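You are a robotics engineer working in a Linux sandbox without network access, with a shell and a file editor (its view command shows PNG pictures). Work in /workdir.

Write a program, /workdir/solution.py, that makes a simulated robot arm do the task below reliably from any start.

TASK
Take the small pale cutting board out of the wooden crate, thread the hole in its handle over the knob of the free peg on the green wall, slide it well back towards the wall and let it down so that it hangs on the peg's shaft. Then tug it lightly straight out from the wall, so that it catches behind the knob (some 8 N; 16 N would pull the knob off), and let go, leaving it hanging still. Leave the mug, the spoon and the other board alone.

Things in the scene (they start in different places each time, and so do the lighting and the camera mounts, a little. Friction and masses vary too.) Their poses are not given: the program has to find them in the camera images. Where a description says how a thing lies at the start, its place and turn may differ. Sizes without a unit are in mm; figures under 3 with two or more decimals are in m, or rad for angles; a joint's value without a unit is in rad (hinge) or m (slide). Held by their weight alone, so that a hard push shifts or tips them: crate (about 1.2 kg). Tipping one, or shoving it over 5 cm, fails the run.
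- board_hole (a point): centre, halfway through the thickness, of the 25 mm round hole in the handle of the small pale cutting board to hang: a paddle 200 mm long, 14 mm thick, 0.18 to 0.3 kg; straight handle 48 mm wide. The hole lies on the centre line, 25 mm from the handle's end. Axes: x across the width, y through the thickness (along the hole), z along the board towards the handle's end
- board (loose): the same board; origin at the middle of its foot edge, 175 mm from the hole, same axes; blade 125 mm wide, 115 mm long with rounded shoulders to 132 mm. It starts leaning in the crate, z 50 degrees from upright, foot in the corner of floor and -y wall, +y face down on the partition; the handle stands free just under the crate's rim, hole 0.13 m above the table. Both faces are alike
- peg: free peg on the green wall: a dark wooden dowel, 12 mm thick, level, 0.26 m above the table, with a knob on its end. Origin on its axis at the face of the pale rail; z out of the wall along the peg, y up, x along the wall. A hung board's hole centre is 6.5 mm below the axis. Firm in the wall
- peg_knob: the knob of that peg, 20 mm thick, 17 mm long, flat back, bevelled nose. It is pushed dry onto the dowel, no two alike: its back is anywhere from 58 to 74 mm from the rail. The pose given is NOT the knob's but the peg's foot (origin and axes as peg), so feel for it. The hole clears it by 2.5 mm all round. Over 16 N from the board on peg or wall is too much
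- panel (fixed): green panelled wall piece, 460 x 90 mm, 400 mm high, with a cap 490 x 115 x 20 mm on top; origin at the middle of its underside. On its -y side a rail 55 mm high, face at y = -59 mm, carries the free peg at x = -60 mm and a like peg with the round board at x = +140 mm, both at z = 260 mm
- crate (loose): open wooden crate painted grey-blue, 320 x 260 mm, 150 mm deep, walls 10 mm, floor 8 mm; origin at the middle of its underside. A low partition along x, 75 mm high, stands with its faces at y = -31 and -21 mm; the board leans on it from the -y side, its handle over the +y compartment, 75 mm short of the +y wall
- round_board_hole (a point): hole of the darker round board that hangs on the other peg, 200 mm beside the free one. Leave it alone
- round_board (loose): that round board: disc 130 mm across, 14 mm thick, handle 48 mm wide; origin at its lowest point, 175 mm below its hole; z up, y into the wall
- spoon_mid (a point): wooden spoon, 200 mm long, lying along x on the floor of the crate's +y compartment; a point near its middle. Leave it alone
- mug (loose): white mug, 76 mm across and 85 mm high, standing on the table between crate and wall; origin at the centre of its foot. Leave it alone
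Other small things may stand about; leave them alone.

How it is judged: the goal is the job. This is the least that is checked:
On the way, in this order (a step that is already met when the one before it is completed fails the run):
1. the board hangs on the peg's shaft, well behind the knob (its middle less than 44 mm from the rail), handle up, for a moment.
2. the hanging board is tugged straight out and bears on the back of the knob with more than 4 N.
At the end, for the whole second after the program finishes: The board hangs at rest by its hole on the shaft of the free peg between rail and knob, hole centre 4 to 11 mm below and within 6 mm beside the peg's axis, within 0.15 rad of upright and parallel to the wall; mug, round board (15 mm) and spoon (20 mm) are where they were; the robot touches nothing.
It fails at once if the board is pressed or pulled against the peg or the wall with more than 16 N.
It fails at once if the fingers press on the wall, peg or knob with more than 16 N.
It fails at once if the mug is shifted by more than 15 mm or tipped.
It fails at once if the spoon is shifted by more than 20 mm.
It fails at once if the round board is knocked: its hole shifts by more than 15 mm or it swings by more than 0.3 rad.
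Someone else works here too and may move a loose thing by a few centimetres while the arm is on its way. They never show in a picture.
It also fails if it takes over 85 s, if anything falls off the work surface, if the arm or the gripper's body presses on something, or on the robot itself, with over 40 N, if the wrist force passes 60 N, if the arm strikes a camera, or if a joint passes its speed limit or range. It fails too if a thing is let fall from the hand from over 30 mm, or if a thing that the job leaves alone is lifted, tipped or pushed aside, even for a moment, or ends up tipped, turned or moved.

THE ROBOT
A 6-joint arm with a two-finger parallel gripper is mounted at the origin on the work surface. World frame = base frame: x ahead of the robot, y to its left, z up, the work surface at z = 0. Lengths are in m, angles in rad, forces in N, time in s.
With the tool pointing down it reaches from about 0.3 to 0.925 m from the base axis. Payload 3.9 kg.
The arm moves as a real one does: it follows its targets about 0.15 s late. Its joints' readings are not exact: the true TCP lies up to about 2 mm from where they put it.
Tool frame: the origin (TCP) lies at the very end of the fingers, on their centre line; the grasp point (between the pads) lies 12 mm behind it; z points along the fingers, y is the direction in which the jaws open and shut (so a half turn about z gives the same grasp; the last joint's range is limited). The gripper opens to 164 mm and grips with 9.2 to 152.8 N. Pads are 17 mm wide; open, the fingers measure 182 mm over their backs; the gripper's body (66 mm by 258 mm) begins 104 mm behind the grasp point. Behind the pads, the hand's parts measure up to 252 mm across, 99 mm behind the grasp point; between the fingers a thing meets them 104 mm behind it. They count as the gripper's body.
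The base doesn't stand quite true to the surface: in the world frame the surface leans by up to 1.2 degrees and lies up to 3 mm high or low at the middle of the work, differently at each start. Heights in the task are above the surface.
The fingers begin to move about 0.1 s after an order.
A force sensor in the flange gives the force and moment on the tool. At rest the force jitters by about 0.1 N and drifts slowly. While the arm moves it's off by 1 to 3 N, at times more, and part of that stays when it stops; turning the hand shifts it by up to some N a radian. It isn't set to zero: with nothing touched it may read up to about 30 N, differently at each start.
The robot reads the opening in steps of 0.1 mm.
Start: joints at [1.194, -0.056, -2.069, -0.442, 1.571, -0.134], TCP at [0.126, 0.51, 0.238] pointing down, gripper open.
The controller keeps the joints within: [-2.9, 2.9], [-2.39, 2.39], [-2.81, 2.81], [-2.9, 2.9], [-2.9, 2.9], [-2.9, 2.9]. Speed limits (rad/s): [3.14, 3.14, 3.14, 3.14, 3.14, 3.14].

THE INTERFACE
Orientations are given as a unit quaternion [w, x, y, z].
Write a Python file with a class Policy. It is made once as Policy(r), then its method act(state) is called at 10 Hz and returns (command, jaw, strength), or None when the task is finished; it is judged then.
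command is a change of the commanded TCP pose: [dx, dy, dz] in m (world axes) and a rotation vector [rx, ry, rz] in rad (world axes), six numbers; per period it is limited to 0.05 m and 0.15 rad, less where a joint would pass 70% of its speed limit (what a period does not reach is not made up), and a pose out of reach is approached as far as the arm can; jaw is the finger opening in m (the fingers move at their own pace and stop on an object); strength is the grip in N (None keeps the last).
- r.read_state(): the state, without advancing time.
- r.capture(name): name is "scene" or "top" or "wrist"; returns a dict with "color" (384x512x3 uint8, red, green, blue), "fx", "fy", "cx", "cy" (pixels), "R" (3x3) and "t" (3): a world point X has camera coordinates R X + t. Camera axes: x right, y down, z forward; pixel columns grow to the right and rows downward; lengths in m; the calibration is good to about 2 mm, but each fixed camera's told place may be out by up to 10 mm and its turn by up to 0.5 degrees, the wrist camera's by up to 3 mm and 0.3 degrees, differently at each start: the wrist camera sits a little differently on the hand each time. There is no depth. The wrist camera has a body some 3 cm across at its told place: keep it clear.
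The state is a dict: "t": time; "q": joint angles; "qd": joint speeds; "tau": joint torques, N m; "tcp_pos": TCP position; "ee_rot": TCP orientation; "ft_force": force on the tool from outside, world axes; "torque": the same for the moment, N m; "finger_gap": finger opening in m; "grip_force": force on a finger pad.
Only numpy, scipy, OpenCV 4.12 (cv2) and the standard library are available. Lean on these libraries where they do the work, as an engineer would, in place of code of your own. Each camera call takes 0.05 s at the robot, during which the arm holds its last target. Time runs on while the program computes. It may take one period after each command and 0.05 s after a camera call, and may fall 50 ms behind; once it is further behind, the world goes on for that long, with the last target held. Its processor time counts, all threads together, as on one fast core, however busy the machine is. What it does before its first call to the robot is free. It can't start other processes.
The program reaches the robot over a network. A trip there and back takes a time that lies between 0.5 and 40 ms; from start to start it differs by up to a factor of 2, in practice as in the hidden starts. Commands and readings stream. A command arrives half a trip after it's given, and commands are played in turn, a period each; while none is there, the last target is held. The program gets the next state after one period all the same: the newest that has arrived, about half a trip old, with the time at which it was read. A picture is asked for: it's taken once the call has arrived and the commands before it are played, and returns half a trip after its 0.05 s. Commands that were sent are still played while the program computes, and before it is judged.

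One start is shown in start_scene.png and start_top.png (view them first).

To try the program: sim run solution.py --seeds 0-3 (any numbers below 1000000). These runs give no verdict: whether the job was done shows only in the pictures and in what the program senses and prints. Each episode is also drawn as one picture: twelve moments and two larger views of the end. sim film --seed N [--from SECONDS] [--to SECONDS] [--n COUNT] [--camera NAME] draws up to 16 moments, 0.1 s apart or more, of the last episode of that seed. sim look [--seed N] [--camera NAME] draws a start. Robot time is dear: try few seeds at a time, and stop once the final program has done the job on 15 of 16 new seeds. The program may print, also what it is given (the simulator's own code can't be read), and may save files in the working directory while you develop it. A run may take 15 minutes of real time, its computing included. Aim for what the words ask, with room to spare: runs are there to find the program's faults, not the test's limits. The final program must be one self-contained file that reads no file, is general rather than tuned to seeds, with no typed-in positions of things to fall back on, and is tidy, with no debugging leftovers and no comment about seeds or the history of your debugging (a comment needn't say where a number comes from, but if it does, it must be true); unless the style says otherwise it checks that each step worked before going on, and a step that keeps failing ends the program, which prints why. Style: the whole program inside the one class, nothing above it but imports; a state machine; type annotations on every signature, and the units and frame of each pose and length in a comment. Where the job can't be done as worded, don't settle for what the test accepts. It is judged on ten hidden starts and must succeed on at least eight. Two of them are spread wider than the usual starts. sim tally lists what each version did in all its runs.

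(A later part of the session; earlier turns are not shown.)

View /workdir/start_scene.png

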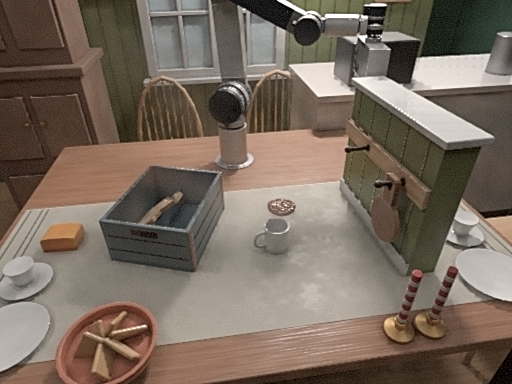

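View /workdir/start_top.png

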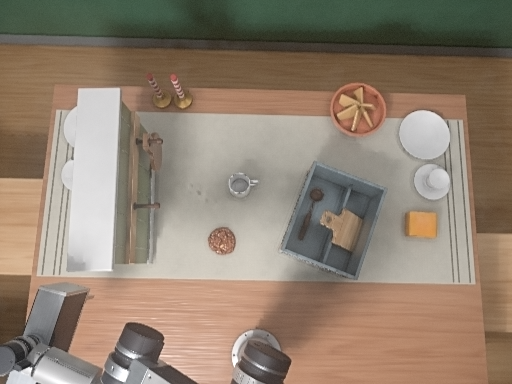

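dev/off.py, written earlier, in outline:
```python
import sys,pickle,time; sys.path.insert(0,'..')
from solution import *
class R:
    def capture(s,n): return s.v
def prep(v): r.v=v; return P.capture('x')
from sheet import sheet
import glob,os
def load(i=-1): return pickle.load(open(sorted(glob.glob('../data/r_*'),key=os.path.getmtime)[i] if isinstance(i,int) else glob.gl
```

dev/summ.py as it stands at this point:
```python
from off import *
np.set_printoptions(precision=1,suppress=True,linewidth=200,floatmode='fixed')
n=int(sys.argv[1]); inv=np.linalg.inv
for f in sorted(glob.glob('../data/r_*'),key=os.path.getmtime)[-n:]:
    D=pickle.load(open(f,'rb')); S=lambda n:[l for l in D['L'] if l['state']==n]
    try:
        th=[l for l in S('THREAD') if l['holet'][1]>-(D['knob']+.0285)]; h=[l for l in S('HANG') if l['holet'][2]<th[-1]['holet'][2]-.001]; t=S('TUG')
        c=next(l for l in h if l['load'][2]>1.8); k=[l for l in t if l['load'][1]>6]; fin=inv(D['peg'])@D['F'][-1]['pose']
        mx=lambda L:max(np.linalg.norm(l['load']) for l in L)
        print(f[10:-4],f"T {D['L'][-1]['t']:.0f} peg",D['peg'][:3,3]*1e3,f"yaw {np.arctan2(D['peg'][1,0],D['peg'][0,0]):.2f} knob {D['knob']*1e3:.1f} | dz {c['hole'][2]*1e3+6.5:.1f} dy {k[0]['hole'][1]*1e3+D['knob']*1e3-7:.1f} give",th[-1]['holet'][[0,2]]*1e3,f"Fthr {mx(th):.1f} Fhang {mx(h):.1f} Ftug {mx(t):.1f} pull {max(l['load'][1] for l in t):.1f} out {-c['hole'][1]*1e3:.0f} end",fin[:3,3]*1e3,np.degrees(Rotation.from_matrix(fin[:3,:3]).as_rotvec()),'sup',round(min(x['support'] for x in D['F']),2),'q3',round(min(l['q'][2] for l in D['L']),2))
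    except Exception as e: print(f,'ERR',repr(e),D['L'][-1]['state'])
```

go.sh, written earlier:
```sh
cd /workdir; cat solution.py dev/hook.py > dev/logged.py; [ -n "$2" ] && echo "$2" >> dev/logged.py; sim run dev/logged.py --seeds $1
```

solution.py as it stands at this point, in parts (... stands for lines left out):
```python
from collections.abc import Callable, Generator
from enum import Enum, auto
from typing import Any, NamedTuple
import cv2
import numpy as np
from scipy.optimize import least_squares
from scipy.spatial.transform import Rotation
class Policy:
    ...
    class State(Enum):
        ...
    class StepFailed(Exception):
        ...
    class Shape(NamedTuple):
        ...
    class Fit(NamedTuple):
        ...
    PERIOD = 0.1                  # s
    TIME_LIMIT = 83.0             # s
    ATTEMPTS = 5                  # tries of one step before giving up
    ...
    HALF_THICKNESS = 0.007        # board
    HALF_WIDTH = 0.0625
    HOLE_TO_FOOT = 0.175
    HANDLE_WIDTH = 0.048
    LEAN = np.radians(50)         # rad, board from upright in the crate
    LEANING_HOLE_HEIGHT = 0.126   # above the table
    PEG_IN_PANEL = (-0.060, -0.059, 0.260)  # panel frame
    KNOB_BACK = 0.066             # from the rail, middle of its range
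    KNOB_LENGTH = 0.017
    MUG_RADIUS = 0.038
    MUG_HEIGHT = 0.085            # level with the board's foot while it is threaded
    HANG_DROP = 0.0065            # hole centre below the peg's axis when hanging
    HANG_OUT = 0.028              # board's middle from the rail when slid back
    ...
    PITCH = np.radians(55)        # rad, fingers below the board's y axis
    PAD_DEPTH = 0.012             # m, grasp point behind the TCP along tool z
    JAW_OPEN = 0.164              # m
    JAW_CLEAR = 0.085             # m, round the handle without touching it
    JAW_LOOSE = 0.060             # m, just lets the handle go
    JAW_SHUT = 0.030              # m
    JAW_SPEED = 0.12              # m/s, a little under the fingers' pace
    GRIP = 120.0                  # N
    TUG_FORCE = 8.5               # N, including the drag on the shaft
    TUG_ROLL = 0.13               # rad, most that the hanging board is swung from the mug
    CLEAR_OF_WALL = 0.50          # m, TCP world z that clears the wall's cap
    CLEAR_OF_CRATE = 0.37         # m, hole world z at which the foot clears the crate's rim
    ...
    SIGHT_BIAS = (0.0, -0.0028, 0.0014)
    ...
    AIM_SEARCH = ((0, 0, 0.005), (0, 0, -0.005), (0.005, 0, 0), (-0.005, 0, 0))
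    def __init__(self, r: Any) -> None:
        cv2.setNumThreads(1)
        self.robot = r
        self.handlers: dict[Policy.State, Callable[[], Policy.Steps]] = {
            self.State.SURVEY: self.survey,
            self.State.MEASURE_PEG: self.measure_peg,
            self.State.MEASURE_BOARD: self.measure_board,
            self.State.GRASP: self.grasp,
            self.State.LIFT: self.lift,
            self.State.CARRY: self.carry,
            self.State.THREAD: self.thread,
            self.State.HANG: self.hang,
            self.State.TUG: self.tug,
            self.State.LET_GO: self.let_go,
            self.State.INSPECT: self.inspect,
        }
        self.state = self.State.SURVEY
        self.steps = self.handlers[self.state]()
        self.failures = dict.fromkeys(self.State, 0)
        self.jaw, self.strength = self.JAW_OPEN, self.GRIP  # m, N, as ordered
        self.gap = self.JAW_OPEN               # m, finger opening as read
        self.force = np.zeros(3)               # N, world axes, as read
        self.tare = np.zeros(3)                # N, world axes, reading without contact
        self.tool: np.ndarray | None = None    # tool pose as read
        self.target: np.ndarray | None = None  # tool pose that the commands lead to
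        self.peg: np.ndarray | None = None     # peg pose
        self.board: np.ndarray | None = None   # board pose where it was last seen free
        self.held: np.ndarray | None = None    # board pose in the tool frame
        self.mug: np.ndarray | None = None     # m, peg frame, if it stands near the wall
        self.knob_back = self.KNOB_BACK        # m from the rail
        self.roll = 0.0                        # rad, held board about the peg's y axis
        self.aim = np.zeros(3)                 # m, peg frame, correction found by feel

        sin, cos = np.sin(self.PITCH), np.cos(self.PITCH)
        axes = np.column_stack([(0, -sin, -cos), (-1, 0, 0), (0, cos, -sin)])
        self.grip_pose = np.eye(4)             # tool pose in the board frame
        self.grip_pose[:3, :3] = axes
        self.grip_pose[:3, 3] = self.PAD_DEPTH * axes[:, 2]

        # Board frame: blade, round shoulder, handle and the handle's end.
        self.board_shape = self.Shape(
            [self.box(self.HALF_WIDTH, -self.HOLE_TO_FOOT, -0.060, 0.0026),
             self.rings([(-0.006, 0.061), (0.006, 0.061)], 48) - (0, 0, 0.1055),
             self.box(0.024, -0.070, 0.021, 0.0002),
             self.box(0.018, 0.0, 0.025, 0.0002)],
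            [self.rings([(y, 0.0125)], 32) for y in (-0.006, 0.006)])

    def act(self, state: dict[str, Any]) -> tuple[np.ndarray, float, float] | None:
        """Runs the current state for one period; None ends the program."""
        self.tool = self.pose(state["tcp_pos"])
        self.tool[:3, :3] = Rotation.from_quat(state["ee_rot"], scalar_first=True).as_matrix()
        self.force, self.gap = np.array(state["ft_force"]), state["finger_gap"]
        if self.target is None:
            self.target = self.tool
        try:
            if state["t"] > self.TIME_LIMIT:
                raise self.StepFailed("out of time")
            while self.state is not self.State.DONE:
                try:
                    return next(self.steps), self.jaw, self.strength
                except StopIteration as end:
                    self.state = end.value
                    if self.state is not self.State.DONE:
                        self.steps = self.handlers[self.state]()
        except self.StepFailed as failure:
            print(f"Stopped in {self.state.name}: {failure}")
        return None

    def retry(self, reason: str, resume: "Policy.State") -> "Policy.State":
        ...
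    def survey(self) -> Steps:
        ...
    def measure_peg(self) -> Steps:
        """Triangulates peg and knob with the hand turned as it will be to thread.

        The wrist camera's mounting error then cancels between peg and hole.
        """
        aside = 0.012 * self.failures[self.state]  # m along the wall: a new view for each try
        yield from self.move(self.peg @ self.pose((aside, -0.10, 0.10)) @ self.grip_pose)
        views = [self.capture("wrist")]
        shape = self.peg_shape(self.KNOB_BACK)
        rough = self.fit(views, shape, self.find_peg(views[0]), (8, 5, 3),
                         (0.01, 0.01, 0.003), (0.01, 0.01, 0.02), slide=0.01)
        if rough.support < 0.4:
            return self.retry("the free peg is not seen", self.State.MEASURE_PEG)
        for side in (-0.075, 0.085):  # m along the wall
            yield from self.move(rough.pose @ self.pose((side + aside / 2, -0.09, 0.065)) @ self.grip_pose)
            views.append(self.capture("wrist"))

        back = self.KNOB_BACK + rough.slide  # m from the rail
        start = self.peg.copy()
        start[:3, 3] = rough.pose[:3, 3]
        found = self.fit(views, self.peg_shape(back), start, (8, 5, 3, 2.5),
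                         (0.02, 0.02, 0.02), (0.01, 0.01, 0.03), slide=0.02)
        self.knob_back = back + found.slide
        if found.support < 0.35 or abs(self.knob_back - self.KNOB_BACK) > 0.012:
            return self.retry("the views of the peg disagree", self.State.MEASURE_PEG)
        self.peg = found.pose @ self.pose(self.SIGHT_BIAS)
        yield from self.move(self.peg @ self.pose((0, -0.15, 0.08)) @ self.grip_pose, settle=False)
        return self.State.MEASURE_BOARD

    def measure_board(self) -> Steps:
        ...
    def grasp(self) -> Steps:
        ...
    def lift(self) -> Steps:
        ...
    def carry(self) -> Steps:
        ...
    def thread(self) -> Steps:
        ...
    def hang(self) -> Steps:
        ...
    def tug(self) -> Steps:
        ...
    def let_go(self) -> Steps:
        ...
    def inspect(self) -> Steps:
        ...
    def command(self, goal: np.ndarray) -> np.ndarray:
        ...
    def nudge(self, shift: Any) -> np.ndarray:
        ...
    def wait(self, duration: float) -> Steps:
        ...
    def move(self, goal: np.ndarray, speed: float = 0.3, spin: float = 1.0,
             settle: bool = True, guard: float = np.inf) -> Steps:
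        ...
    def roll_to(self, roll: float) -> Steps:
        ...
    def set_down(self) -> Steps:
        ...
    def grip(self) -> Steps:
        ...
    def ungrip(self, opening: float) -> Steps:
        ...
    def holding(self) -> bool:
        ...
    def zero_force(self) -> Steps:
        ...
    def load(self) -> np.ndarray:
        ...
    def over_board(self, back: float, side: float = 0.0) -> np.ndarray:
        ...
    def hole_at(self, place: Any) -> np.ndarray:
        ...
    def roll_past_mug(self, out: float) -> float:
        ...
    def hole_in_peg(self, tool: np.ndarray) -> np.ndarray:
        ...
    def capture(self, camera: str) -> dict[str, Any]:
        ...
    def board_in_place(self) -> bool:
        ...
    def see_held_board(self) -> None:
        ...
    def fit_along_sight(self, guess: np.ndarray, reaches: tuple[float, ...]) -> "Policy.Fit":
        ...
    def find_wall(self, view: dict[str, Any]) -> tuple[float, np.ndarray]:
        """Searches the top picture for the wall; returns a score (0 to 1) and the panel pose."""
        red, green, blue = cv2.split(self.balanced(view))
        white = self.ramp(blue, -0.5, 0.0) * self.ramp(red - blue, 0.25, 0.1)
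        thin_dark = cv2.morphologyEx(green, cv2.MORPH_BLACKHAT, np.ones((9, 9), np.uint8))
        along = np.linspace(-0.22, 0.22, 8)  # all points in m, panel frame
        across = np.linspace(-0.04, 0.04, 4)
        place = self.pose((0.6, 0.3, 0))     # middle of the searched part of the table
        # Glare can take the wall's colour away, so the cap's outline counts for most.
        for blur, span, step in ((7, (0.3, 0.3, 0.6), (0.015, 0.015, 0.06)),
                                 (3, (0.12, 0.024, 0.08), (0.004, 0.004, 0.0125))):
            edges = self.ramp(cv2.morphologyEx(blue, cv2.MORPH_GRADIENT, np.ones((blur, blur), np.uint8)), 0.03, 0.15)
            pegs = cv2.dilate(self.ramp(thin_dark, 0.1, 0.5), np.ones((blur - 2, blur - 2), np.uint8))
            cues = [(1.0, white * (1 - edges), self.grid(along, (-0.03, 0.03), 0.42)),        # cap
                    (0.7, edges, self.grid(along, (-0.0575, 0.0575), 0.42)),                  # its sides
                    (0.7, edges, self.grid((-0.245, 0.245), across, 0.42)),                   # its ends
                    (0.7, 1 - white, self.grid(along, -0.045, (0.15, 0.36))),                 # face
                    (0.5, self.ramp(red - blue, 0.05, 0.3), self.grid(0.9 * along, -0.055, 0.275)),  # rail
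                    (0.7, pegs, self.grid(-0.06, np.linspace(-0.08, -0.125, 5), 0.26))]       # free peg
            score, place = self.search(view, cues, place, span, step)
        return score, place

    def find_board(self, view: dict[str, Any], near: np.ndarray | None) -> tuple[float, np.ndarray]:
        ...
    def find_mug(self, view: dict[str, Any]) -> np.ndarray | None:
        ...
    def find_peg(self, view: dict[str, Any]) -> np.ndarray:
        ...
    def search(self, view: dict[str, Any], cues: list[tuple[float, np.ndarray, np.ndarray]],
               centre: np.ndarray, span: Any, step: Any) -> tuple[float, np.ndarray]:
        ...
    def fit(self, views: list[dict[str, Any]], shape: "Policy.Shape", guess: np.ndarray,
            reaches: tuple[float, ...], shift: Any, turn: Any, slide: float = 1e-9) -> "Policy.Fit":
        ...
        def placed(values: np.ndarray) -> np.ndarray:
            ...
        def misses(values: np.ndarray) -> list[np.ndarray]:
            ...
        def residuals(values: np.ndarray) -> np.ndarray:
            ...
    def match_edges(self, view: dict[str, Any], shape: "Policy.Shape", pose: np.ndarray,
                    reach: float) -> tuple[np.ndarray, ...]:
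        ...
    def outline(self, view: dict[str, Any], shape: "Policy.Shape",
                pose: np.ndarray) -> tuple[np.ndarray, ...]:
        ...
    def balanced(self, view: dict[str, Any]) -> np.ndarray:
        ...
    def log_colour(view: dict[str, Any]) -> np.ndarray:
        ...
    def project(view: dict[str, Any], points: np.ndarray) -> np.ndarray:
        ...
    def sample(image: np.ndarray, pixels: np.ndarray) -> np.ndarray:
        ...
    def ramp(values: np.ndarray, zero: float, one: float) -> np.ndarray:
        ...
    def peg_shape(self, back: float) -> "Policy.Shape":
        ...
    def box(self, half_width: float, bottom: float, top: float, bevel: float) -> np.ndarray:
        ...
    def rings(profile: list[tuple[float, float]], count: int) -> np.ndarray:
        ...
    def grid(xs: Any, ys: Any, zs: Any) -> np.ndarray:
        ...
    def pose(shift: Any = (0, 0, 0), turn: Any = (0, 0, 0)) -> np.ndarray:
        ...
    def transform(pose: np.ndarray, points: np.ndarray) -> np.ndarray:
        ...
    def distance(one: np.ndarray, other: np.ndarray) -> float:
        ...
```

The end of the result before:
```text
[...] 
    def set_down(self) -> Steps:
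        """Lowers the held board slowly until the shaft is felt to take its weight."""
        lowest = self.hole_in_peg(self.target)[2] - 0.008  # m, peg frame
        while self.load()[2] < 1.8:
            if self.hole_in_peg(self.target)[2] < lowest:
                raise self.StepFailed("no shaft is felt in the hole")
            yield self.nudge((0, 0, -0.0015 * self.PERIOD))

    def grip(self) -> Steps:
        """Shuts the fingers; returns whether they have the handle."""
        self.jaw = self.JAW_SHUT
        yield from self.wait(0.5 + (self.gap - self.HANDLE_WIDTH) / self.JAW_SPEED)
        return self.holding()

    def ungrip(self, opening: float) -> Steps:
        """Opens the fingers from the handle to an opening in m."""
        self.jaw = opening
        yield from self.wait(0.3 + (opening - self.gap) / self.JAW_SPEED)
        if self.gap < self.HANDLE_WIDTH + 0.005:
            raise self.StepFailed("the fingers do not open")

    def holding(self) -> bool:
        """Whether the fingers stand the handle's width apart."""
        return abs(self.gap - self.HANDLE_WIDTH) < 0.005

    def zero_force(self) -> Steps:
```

```bash
cd /workdir/dev; cat > t18.py <<'E'
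from off import *
np.set_printoptions(precision=1,suppress=True,linewidth=200)
for f in sorted(glob.glob('../data/r_*'),key=os.path.getmtime)[1:]:
    D=pickle.load(open(f,'rb')); V=[prep(v) for v in D['V'][1:4]]; T=D['F'][1]['pose']; C=-V[0]['R'].T@V[0]['t']; ray=T[:3,3]-C; ray/=-ray[2]; o=[]
    for dz in (-.024,-.018,-.012,.012,.018,.024):
        S=T.copy(); S[:3,3]+=dz*ray
        g=P.fit(V,P.peg_shape(D['knob']+.002),S,(8,5,3,2.5),(0.02,)*3,(0.01,0.01,0.03),slide=0.02); o.append(f"{P.distance(g.pose,T)*1e3:5.1f}/{g.support:.2f}")
    print(f[-9:-4],round((D['F'][1]['guess']-T)[2,3]*1e3,1),*o)
E
python3 t18.py
```

```text
21961 -5.1  48.1/0.11   0.3/0.60   0.2/0.59   0.2/0.59   0.1/0.59   0.2/0.58
22143 -1.8  49.5/0.06   0.1/0.68   0.1/0.67   0.2/0.68   0.2/0.70   0.2/0.69
22145 -5.0  43.2/0.17   0.2/0.75   0.1/0.76   0.1/0.79   0.0/0.78   0.0/0.79
22150 -3.1  52.9/0.03   0.2/0.73   0.2/0.72   0.2/0.70   0.3/0.73   0.2/0.73
22152 -9.2  48.0/0.16   0.1/0.84   0.0/0.86   0.1/0.86   0.0/0.86  53.3/0.18
22289 -9.5  47.9/0.11   0.1/0.86   0.1/0.88   0.0/0.85   0.1/0.86   0.1/0.83
22291 -5.4  48.3/0.10   0.1/0.65   0.1/0.65   0.2/0.65   0.2/0.65  49.4/0.01
22294 -3.0  47.9/0.16   0.1/0.89   0.1/0.89   0.1/0.90   0.2/0.89   0.2/0.89
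22296 -6.7  47.0/0.17   0.3/0.84   0.2/0.84   0.1/0.85   0.1/0.84  45.6/0.04
22411 0.1   0.1/0.83   0.1/0.83   0.1/0.82   0.2/0.82   0.2/0.83   0.2/0.82
22487 -2.0  48.6/0.15   0.1/0.79   0.0/0.79   0.1/0.79   0.0/0.81   0.1/0.79
23121 -5.8  50.8/0.11   0.2/0.88   0.2/0.88   0.1/0.88   0.1/0.90   0.1/0.88
23217 0.6  49.1/0.16   0.1/0.76   0.0/0.75   0.1/0.76   0.1/0.75   0.1/0.75
23315 2.0   0.3/0.65   0.3/0.63   0.3/0.63   0.5/0.68   0.5/0.65   0.5/0.66
23413 -0.2  50.6/0.10   0.5/0.65   0.5/0.64   0.7/0.68   0.7/0.67   0.7/0.66
23821 -5.7  51.8/0.12   0.2/0.84   0.2/0.87   0.1/0.82   0.2/0.84  57.1/0.21
23932 -2.0  41.6/0.03   0.1/0.72   0.1/0.72   0.0/0.72   0.1/0.75   0.1/0.72
24030 -1.4  47.8/0.18   0.0/0.85   0.1/0.85   0.1/0.85   0.1/0.84   0.1/0.85
```

```bash
cd /workdir; python3 - <<'E'
s=open('solution.py').read()
s=s.replace("(0.01, 0.01, 0.003), (0.01, 0.01, 0.02), slide=0.01)","(0.01, 0.01, 0.0005), (0.01, 0.01, 0.02), slide=0.01)")
a="            edges = self.ramp(cv2.morphologyEx(blue, cv2.MORPH_GRADIENT, np.ones((blur, blur), np.uint8)), 0.03, 0.15)\n"
assert a in s
s=s.replace(a,"            steps = cv2.morphologyEx(blue, cv2.MORPH_GRADIENT, np.ones((blur, blur), np.uint8))\n            edges = self.ramp(steps, 0.03, 0.15)\n")
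s=s.replace("self.jaw, self.strength = self.JAW_OPEN, self.GRIP  # m, N, as ordered","self.jaw = self.JAW_OPEN               # m, finger opening as ordered").replace("self.jaw, self.strength\n","self.jaw, self.GRIP\n")
open('solution.py','w').write(s)
E
grep -n strength solution.py; bash dev/go.sh 13-13 "VERBOSE=False
_H=Policy
class Policy(_H):
    def survey(s):
        n=yield from super().survey(); s.board=s.pose((0.035,-0.05,0))@s.board@s.pose(turn=(0,-.12,.1)); return n"; cd dev; python3 summ.py 1; sed -n '470,$p' ../solution.py
```

```text
seed 13: ran (56.44 s, 0.31 s of it while the program computed)
  peaks (forces smoothed over 0.04 s; joint_speed as a share of its limit): {'wrist_N': 9.5, 'joint_speed': 0.26}
  printed:
    The board caught behind the knob, tugged with 8.0 N.
    The board hangs still, 33 mm from the rail, its hole 6.6 mm below and 0.4 mm beside the peg's axis.
    /workdir/data/r_0.0279_24232.pkl knob 60.3 peg [0.48 0.33 0.27]
seed 13 drawn, picture: /workdir/pics/film_36_13.png
1 run
0.0279_24232 T 55 peg [483.5 325.6 266.0] yaw -0.09 knob 60.3 | dz 0.0 dy 0.5 give [-0.0 -0.1] Fthr 1.8 Fhang 3.1 Ftug 8.3 pull 8.0 out 27 end [  0.4 -33.0  -6.6] [0.3 1.4 0.1] sup 0.65 q3 -2.31
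    def zero_force(self) -> Steps:
        """Takes the mean reading at rest as no contact."""
        readings = []
        for _ in range(3):
            yield np.zeros(6)
            readings.append(self.force)
        self.tare = np.mean(readings, axis=0)

    def load(self) -> np.ndarray:
        """The contact force on the tool in N, peg axes."""
        return self.peg[:3, :3].T @ (self.force - self.tare)

    def over_board(self, back: float, side: float = 0.0) -> np.ndarray:
        """The tool pose `back` m behind the grasp along tool z and `side` m along tool y."""
        return self.board @ self.grip_pose @ self.pose((0, side, -back))

    def hole_at(self, place: Any) -> np.ndarray:
        """The tool pose that holds the board along the wall, hole at `place` (m, peg frame)."""
        return self.peg @ self.pose(place, (0, self.roll, 0)) @ np.linalg.inv(self.held)

    def roll_past_mug(self, out: float) -> float:
        """The roll (rad) that keeps the board's foot off the mug up to `out` m from the rail."""
        if self.mug is None:
            return 0.0
        radius, beyond = self.MUG_RADIUS + 0.012, max(0.0, -self.mug[1] - out)  # m
        if beyond >= radius:
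            return 0.0
        overlap = self.HALF_WIDTH + np.sqrt(radius ** 2 - beyond ** 2) - abs(self.mug[0])  # m
        return float(np.sign(self.mug[0]) * max(0.0, overlap) / self.HOLE_TO_FOOT)

    def hole_in_peg(self, tool: np.ndarray) -> np.ndarray:
        """Where a tool pose puts the held board's hole, in m, peg frame."""
        return (np.linalg.inv(self.peg) @ tool @ self.held)[:3, 3]

    # ------------------------------------------------------------------ vision

    def capture(self, camera: str) -> dict[str, Any]:
        """Takes a picture and adds a smoothed copy with values from 0 to 1."""
        view = self.robot.capture(camera)
        return {**view, "smooth": cv2.GaussianBlur(view["color"] / np.float32(255), (0, 0), 0.7)}

    def board_in_place(self) -> bool:
        """Whether the wrist camera still sees the board where it was measured."""
        seen = self.fit_along_sight(self.board, (3, 2.5))
        return seen.support > 0.5 and self.distance(seen.pose, self.board) < 0.002

    def see_held_board(self) -> None:
        """Measures how the board sits in the hand."""
        seen = self.fit_along_sight(self.tool @ self.held, (8, 5, 3, 2.5))
        if not self.holding() or seen.support < 0.4:
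            raise self.StepFailed("the board has slipped from the grasp")
        self.held = np.linalg.inv(self.tool) @ seen.pose

    def fit_along_sight(self, guess: np.ndarray, reaches: tuple[float, ...]) -> "Policy.Fit":
        """Fits the board in a new wrist picture, keeping the hole's triangulated depth.

        One picture tells depth poorly, but it does tell every shift along the board's face.
        """
        return self.fit([self.capture("wrist")], self.board_shape, guess, reaches,
                        (0.005, 0.00002, 0.005), (0.05, 0.05, 0.05))

    def find_wall(self, view: dict[str, Any]) -> tuple[float, np.ndarray]:
        """Searches the top picture for the wall; returns a score (0 to 1) and the panel pose."""
        red, green, blue = cv2.split(self.balanced(view))
        white = self.ramp(blue, -0.5, 0.0) * self.ramp(red - blue, 0.25, 0.1)
        thin_dark = cv2.morphologyEx(green, cv2.MORPH_BLACKHAT, np.ones((9, 9), np.uint8))
        along = np.linspace(-0.22, 0.22, 8)  # all points in m, panel frame
        across = np.linspace(-0.04, 0.04, 4)
        place = self.pose((0.6, 0.3, 0))     # middle of the searched part of the table
        # Glare can take the wall's colour away, so the cap's outline counts for most.
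        for blur, span, step in ((7, (0.3, 0.3, 0.6), (0.015, 0.015, 0.06)),
                                 (3, (0.12, 0.024, 0.08), (0.004, 0.004, 0.0125))):
            steps = cv2.morphologyEx(blue, cv2.MORPH_GRADIENT, np.ones((blur, blur), np.uint8))
            edges = self.ramp(steps, 0.03, 0.15)
            pegs = cv2.dilate(self.ramp(thin_dark, 0.1, 0.5), np.ones((blur - 2, blur - 2), np.uint8))
            cues = [(1.0, white * (1 - edges), self.grid(along, (-0.03, 0.03), 0.42)),        # cap
                    (0.7, edges, self.grid(along, (-0.0575, 0.0575), 0.42)),                  # its sides
                    (0.7, edges, self.grid((-0.245, 0.245), across, 0.42)),                   # its ends
                    (0.7, 1 - white, self.grid(along, -0.045, (0.15, 0.36))),                 # face
                    (0.5, self.ramp(red - blue, 0.05, 0.3), self.grid(0.9 * along, -0.055, 0.275)),  # rail
                    (0.7, pegs, self.grid(-0.06, np.linspace(-0.08, -0.125, 5), 0.26))]       # free peg
            score, place = self.search(view, cues, place, span, step)
        return score, place

    def find_board(self, view: dict[str, Any], near: np.ndarray | None) -> tuple[float, np.ndarray]:
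        """Searches for pale wood on blue, near a board pose or all over the table.

        Returns a score (0 to 1) and the pose of the leaning board.
        """
        if near is None:
            warmth = self.balanced(view) @ np.float32([1, 0, -1])
        else:  # close up the crate fills the picture, so there is no grey to balance on
            warmth = self.log_colour(view) @ np.float32([1, 0, -1]) - 0.05
        lean = self.pose((0, 0, self.LEANING_HOLE_HEIGHT), (-self.LEAN, 0, 0))
        blade = (-0.125, -0.095, -0.065)  # all points in m, board frame
        wood = np.vstack([self.grid((-0.052, 0, 0.052), -0.007, blade),
                          self.grid((-0.018, 0.018), -0.007, (-0.035, -0.01, 0.02))])
        crate = np.vstack([self.grid((-0.075, 0.075), 0, blade),
                           self.grid((-0.055, -0.035, 0.035, 0.055), 0, (-0.03, 0.01)),
                           self.grid((-0.015, 0.015), 0.007, 0.035)])
        cues = [(1.0, self.ramp(warmth, 0.0, 0.25), self.transform(lean, wood)),
                (1.0, self.ramp(warmth, 0.0, -0.15), self.transform(lean, crate))]
        if near is None:  # the whole work area
            centre, span, step = self.pose((0.6, -0.1, 0)), (0.36, 0.45, 1.2), (0.015, 0.015, 0.2)
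        else:
            heading = np.arctan2(near[1, 0], near[0, 0])
            centre = self.pose((*near[:2, 3], 0), (0, 0, heading))
            span, step = (0.096, 0.096, 0.4), (0.008, 0.008, 0.1)
        _, rough = self.search(view, cues, centre, span, step)
        score, place = self.search(view, cues, rough, 1.4 * np.array(step), 0.2 * np.array(step))
        return score, place @ lean

    def find_mug(self, view: dict[str, Any]) -> np.ndarray | None:
        """Searches the top picture before the peg for the mug's rim; m, peg frame, or None."""
        red, green, blue = cv2.split(self.balanced(view))
        ridge = cv2.morphologyEx(green, cv2.MORPH_TOPHAT, np.ones((5, 5), np.uint8))
        edges = cv2.morphologyEx(green, cv2.MORPH_GRADIENT, np.ones((3, 3), np.uint8))
        grey = self.ramp(np.abs(red - blue), 0.25, 0.12)
        angles = np.linspace(0, 2 * np.pi, 24, endpoint=False)
        circle = np.column_stack([np.cos(angles), np.sin(angles), np.zeros(24)])
        cues = [(1.0, grey * self.ramp(ridge, 0.01, 0.08), (self.MUG_RADIUS - 0.002) * circle),
                (0.5, grey * self.ramp(edges, 0.03, 0.12), self.MUG_RADIUS * circle)]
        centre = self.peg @ self.pose((0, -0.14, self.MUG_HEIGHT - self.PEG_IN_PANEL[2]))
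        score, rim = self.search(view, cues, centre, (0.2, 0.09, 0), (0.002, 0.002, 1))
        return (np.linalg.inv(self.peg) @ rim)[:3, 3] if score > 0.65 else None

    def find_peg(self, view: dict[str, Any]) -> np.ndarray:
        """Searches a wrist picture near the rough peg pose; returns a better one."""
        lab = cv2.cvtColor(view["smooth"], cv2.COLOR_RGB2Lab)
        red = self.ramp(lab[..., 1], -3, 6)
        dark = self.ramp(cv2.morphologyEx(lab[..., 0], cv2.MORPH_BLACKHAT, np.ones((31, 31), np.uint8)), 0, 20)
        shaft = np.linspace(-0.04, -0.072, 5)  # all points in m, peg frame
        rail = np.array([(-0.015, 0, 0), (-0.011, 0, 0.012), (0, 0, 0.016), (0.011, 0, 0.012), (0.015, 0, 0)])
        cues = [(1.0, red, self.grid((-0.004, 0.004), shaft, 0)),                       # dowel
                (1.0, 1 - red, self.grid((-0.014, 0.014), shaft, 0)),                   # green beside it
                (1.0, dark, self.grid((-0.008, 0, 0.008), -0.002, (-0.006, 0, 0.006))),  # collar
                (1.0, 1 - dark, rail)]
        return self.search(view, cues, self.peg, (0.045, 0.045, 0), (0.001, 0.001, 1))[1]

    def search(self, view: dict[str, Any], cues: list[tuple[float, np.ndarray, np.ndarray]],
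               centre: np.ndarray, span: Any, step: Any) -> tuple[float, np.ndarray]:
        """Tries poses on a grid of x (m), y (m) and turn about z (rad) in the frame `centre`.

        A cue is a weight, a map (0 to 1) of the picture, and the points of the thing
        (m, own frame) where the map should be high. Returns the best score and pose.
        """
        xs, ys, turns = (np.arange(-half, half + 1e-6, pitch) for half, pitch in zip(span, step))
        places = self.transform(centre, self.grid(xs, ys, 0))
        best_score, best = -1.0, centre
        for turn in turns:
            pose = centre @ self.pose(turn=(0, 0, turn))
            scores = np.average(
                [self.sample(image, self.project(view, places[:, None] + points @ pose[:3, :3].T)).mean(axis=1)
                 for _, image, points in cues], axis=0, weights=[cue[0] for cue in cues])
            if scores.max() > best_score:
                pose[:3, 3] = places[scores.argmax()]
                best_score, best = float(scores.max()), pose
        return best_score, best

    def fit(self, views: list[dict[str, Any]], shape: "Policy.Shape", guess: np.ndarray,
            reaches: tuple[float, ...], shift: Any, turn: Any, slide: float = 1e-9) -> "Policy.Fit":
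        """Matches a shape's outline to the edges in wrist pictures, starting at a pose.

        Each round looks for edges within one of `reaches` (px). `shift` (m), `turn`
        (rad) and `slide` (m) say how far the guess may be out, in its own axes.
        """
        doubt = np.concatenate([shift, turn, [slide]])
        change = np.zeros(7)  # in units of `doubt`

        def placed(values: np.ndarray) -> np.ndarray:
            return guess @ self.pose(values[:3] * doubt[:3], values[3:6] * doubt[3:6])

        def misses(values: np.ndarray) -> list[np.ndarray]:
            pose, moved = placed(values), (0, (change[6] - values[6]) * slide, 0)
            return [np.sum((self.project(view, self.transform(pose, points + np.outer(first, moved)))
                            - edge) * normals, axis=1)
                    for view, (points, first, normals, edge, _) in zip(views, matches)]

        def residuals(values: np.ndarray) -> np.ndarray:
            weighted = [miss * match[4] for miss, match in zip(misses(values), matches)]
            # The pull towards the guess is split small, so the robust loss does not cap it.
            return np.concatenate([*weighted, np.repeat(values / 10, 100)])

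        for reach in reaches:
            slid = self.Shape([shape.solids[0] - (0, change[6] * slide, 0), *shape.solids[1:]], shape.bore)
            matches = [self.match_edges(view, slid, placed(change), reach) for view in views]
            solved = least_squares(residuals, change, loss="cauchy", f_scale=reach / 4, max_nfev=10).x
            support = min(np.sum((np.abs(miss) < 1.0) & (match[4] > 0.3)) / max(len(miss), 20)
                          for miss, match in zip(misses(solved), matches))
            change = solved
        return self.Fit(placed(change), float(change[6] * slide), float(support))

    def match_edges(self, view: dict[str, Any], shape: "Policy.Shape", pose: np.ndarray,
                    reach: float) -> tuple[np.ndarray, ...]:
        """Finds the colour edge across each outline point, within `reach` px.

        Returns what `outline` does, then the edges (px) and their weights (0 to 1).
        """
        points, first, normals = self.outline(view, shape, pose)
        if len(points) == 0:
            return points, first, normals, normals, np.zeros(0)
        pixels = self.project(view, self.transform(pose, points))
        across = np.arange(-reach - 1.5, reach + 1.6, 0.5)  # px
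        colours = self.sample(view["smooth"], pixels[:, None] + normals[:, None] * across[:, None])
        colours /= colours.mean(axis=(1, 2), keepdims=True) + 1e-3
        colours -= 0.9 * colours.mean(axis=2, keepdims=True)  # hue counts for more than shading
        contrast = colours[:, -3:].mean(axis=1) - colours[:, :3].mean(axis=1)
        contrast /= np.linalg.norm(contrast, axis=1, keepdims=True) + 1e-6
        profile = np.einsum("nsc,nc->ns", colours, contrast)
        slope = profile[:, 4:] - profile[:, :-4]
        peak = slope[:, 1:-1].argmax(axis=1) + 1
        before, top, after = (slope[np.arange(len(peak)), peak + i] for i in (-1, 0, 1))
        between = 0.5 * (before - after) / np.minimum(before - 2 * top + after, -1e-6)
        offset = across[peak + 2] + 0.5 * np.clip(between, -1, 1)
        return points, first, normals, pixels + normals * offset[:, None], self.ramp(top, 0.025, 0.08)

    def outline(self, view: dict[str, Any], shape: "Policy.Shape",
                pose: np.ndarray) -> tuple[np.ndarray, ...]:
        """Samples the outline that a shape shows to the wrist camera.

        Returns points (m, own frame), whether each lies on the first solid, and the
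        outline's unit normals in the picture.
        """
        lowest = view["cy"] + 0.16 * view["fy"]  # px; the gripper's body hides the rows below
        pieces = []
        for parts, sign, spacing in ((shape.solids, 1, 2.5), (shape.bore, -1, 1.0)):
            corners = [self.project(view, self.transform(pose, part)).astype(np.float32) for part in parts]
            orders = [cv2.convexHull(pixels, returnPoints=False)[:, 0] for pixels in corners]
            for index, part in enumerate(parts):
                loop = np.append(orders[index], orders[index][0])
                sides = np.diff(corners[index][loop], axis=0)
                lengths = np.linalg.norm(sides, axis=1)
                ends = np.append(0, np.cumsum(lengths))
                along = np.arange(spacing / 2, ends[-1], spacing)
                points = np.column_stack([np.interp(along, ends, axis) for axis in part[loop].T])
                side = np.searchsorted(ends, along) - 1
                normals = sides[side, ::-1] * (1, -1) / lengths[side, None]
                pixels = self.project(view, self.transform(pose, points))
                keep = np.all((pixels > 5) & (pixels < (view["color"].shape[1] - 6, lowest)), axis=1)
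                for other in set(range(len(parts))) - {index}:
                    hull = corners[other][orders[other]]
                    keep &= [sign * cv2.pointPolygonTest(hull, pixel, True) < -2 for pixel in pixels.tolist()]
                pieces.append((points[keep], np.full(keep.sum(), not pieces), normals[keep]))
        return tuple(np.concatenate(column) for column in zip(*pieces))

    def balanced(self, view: dict[str, Any]) -> np.ndarray:
        """The logarithm of the picture, set to 0 on the pale grey things in it."""
        colour = self.log_colour(view)
        level = colour.mean(axis=2)
        grey = (np.ptp(colour, axis=2) < 0.2) & (level > np.median(level))
        return colour - np.median(colour[grey], axis=0) if grey.any() else colour

    @staticmethod
    def log_colour(view: dict[str, Any]) -> np.ndarray:
        """The logarithm of the smoothed picture."""
        return np.log(view["smooth"] + 0.03)

    @staticmethod
    def project(view: dict[str, Any], points: np.ndarray) -> np.ndarray:
        """World points (m) as column and row (px)."""
        seen = points @ np.transpose(view["R"]) + view["t"]
        rays = seen[..., :2] / np.maximum(seen[..., 2:], 1e-3)
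        return rays * (view["fx"], view["fy"]) + (view["cx"], view["cy"])

    @staticmethod
    def sample(image: np.ndarray, pixels: np.ndarray) -> np.ndarray:
        """A picture's values at an (n, m, 2) array of columns and rows (px)."""
        return cv2.remap(image, pixels.astype(np.float32), None, cv2.INTER_LINEAR,
                         borderMode=cv2.BORDER_REPLICATE)

    @staticmethod
    def ramp(values: np.ndarray, zero: float, one: float) -> np.ndarray:
        """A soft threshold that goes from 0 at `zero` to 1 at `one`."""
        return np.clip((values - zero) / (one - zero), 0, 1).astype(np.float32)

    # ---------------------------------------------------------------- geometry

    def peg_shape(self, back: float) -> "Policy.Shape":
        """Knob, dowel and collar in m, peg frame, with the knob's back `back` m from the rail."""
        knob = ((0, 0.0078), (0.0025, 0.010), (0.008, 0.010), (self.KNOB_LENGTH, 0.0062))
        return self.Shape([self.rings([(-back - out, radius) for out, radius in knob], 24),
                           self.rings([(0, 0.006), (-back, 0.006)], 24),
                           self.rings([(0, 0.011), (-0.004, 0.011)], 24)], [])

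    def box(self, half_width: float, bottom: float, top: float, bevel: float) -> np.ndarray:
        """Corners of a bevelled slab of the board, in m, board frame."""
        return np.vstack([self.grid((x - half_width, half_width - x),
                                    (y - self.HALF_THICKNESS, self.HALF_THICKNESS - y),
                                    (bottom + z, top - z))
                          for x, y, z in bevel * (1 - np.eye(3))])

    @staticmethod
    def rings(profile: list[tuple[float, float]], count: int) -> np.ndarray:
        """Points on circles about the y axis, each given as (y, radius) in m."""
        angles = np.linspace(0, 2 * np.pi, count, endpoint=False)
        return np.vstack([np.column_stack([radius * np.cos(angles), np.full(count, y), radius * np.sin(angles)])
                          for y, radius in profile])

    @staticmethod
    def grid(xs: Any, ys: Any, zs: Any) -> np.ndarray:
        """All combinations of the coordinates, as (n, 3) points."""
        return np.stack(np.meshgrid(xs, ys, zs), axis=-1).reshape(-1, 3).astype(float)

    @staticmethod
    def pose(shift: Any = (0, 0, 0), turn: Any = (0, 0, 0)) -> np.ndarray:
        """The pose with this origin (m) and rotation vector (rad) in its parent frame."""
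        pose = np.eye(4)
        pose[:3, :3] = Rotation.from_rotvec(turn).as_matrix()
        pose[:3, 3] = shift
        return pose

    @staticmethod
    def transform(pose: np.ndarray, points: np.ndarray) -> np.ndarray:
        """Points (m) taken from a pose's own frame into its parent frame."""
        return points @ pose[:3, :3].T + pose[:3, 3]

    @staticmethod
    def distance(one: np.ndarray, other: np.ndarray) -> float:
        """The distance in m between the origins of two poses."""
        return float(np.linalg.norm(one[:3, 3] - other[:3, 3]))
```

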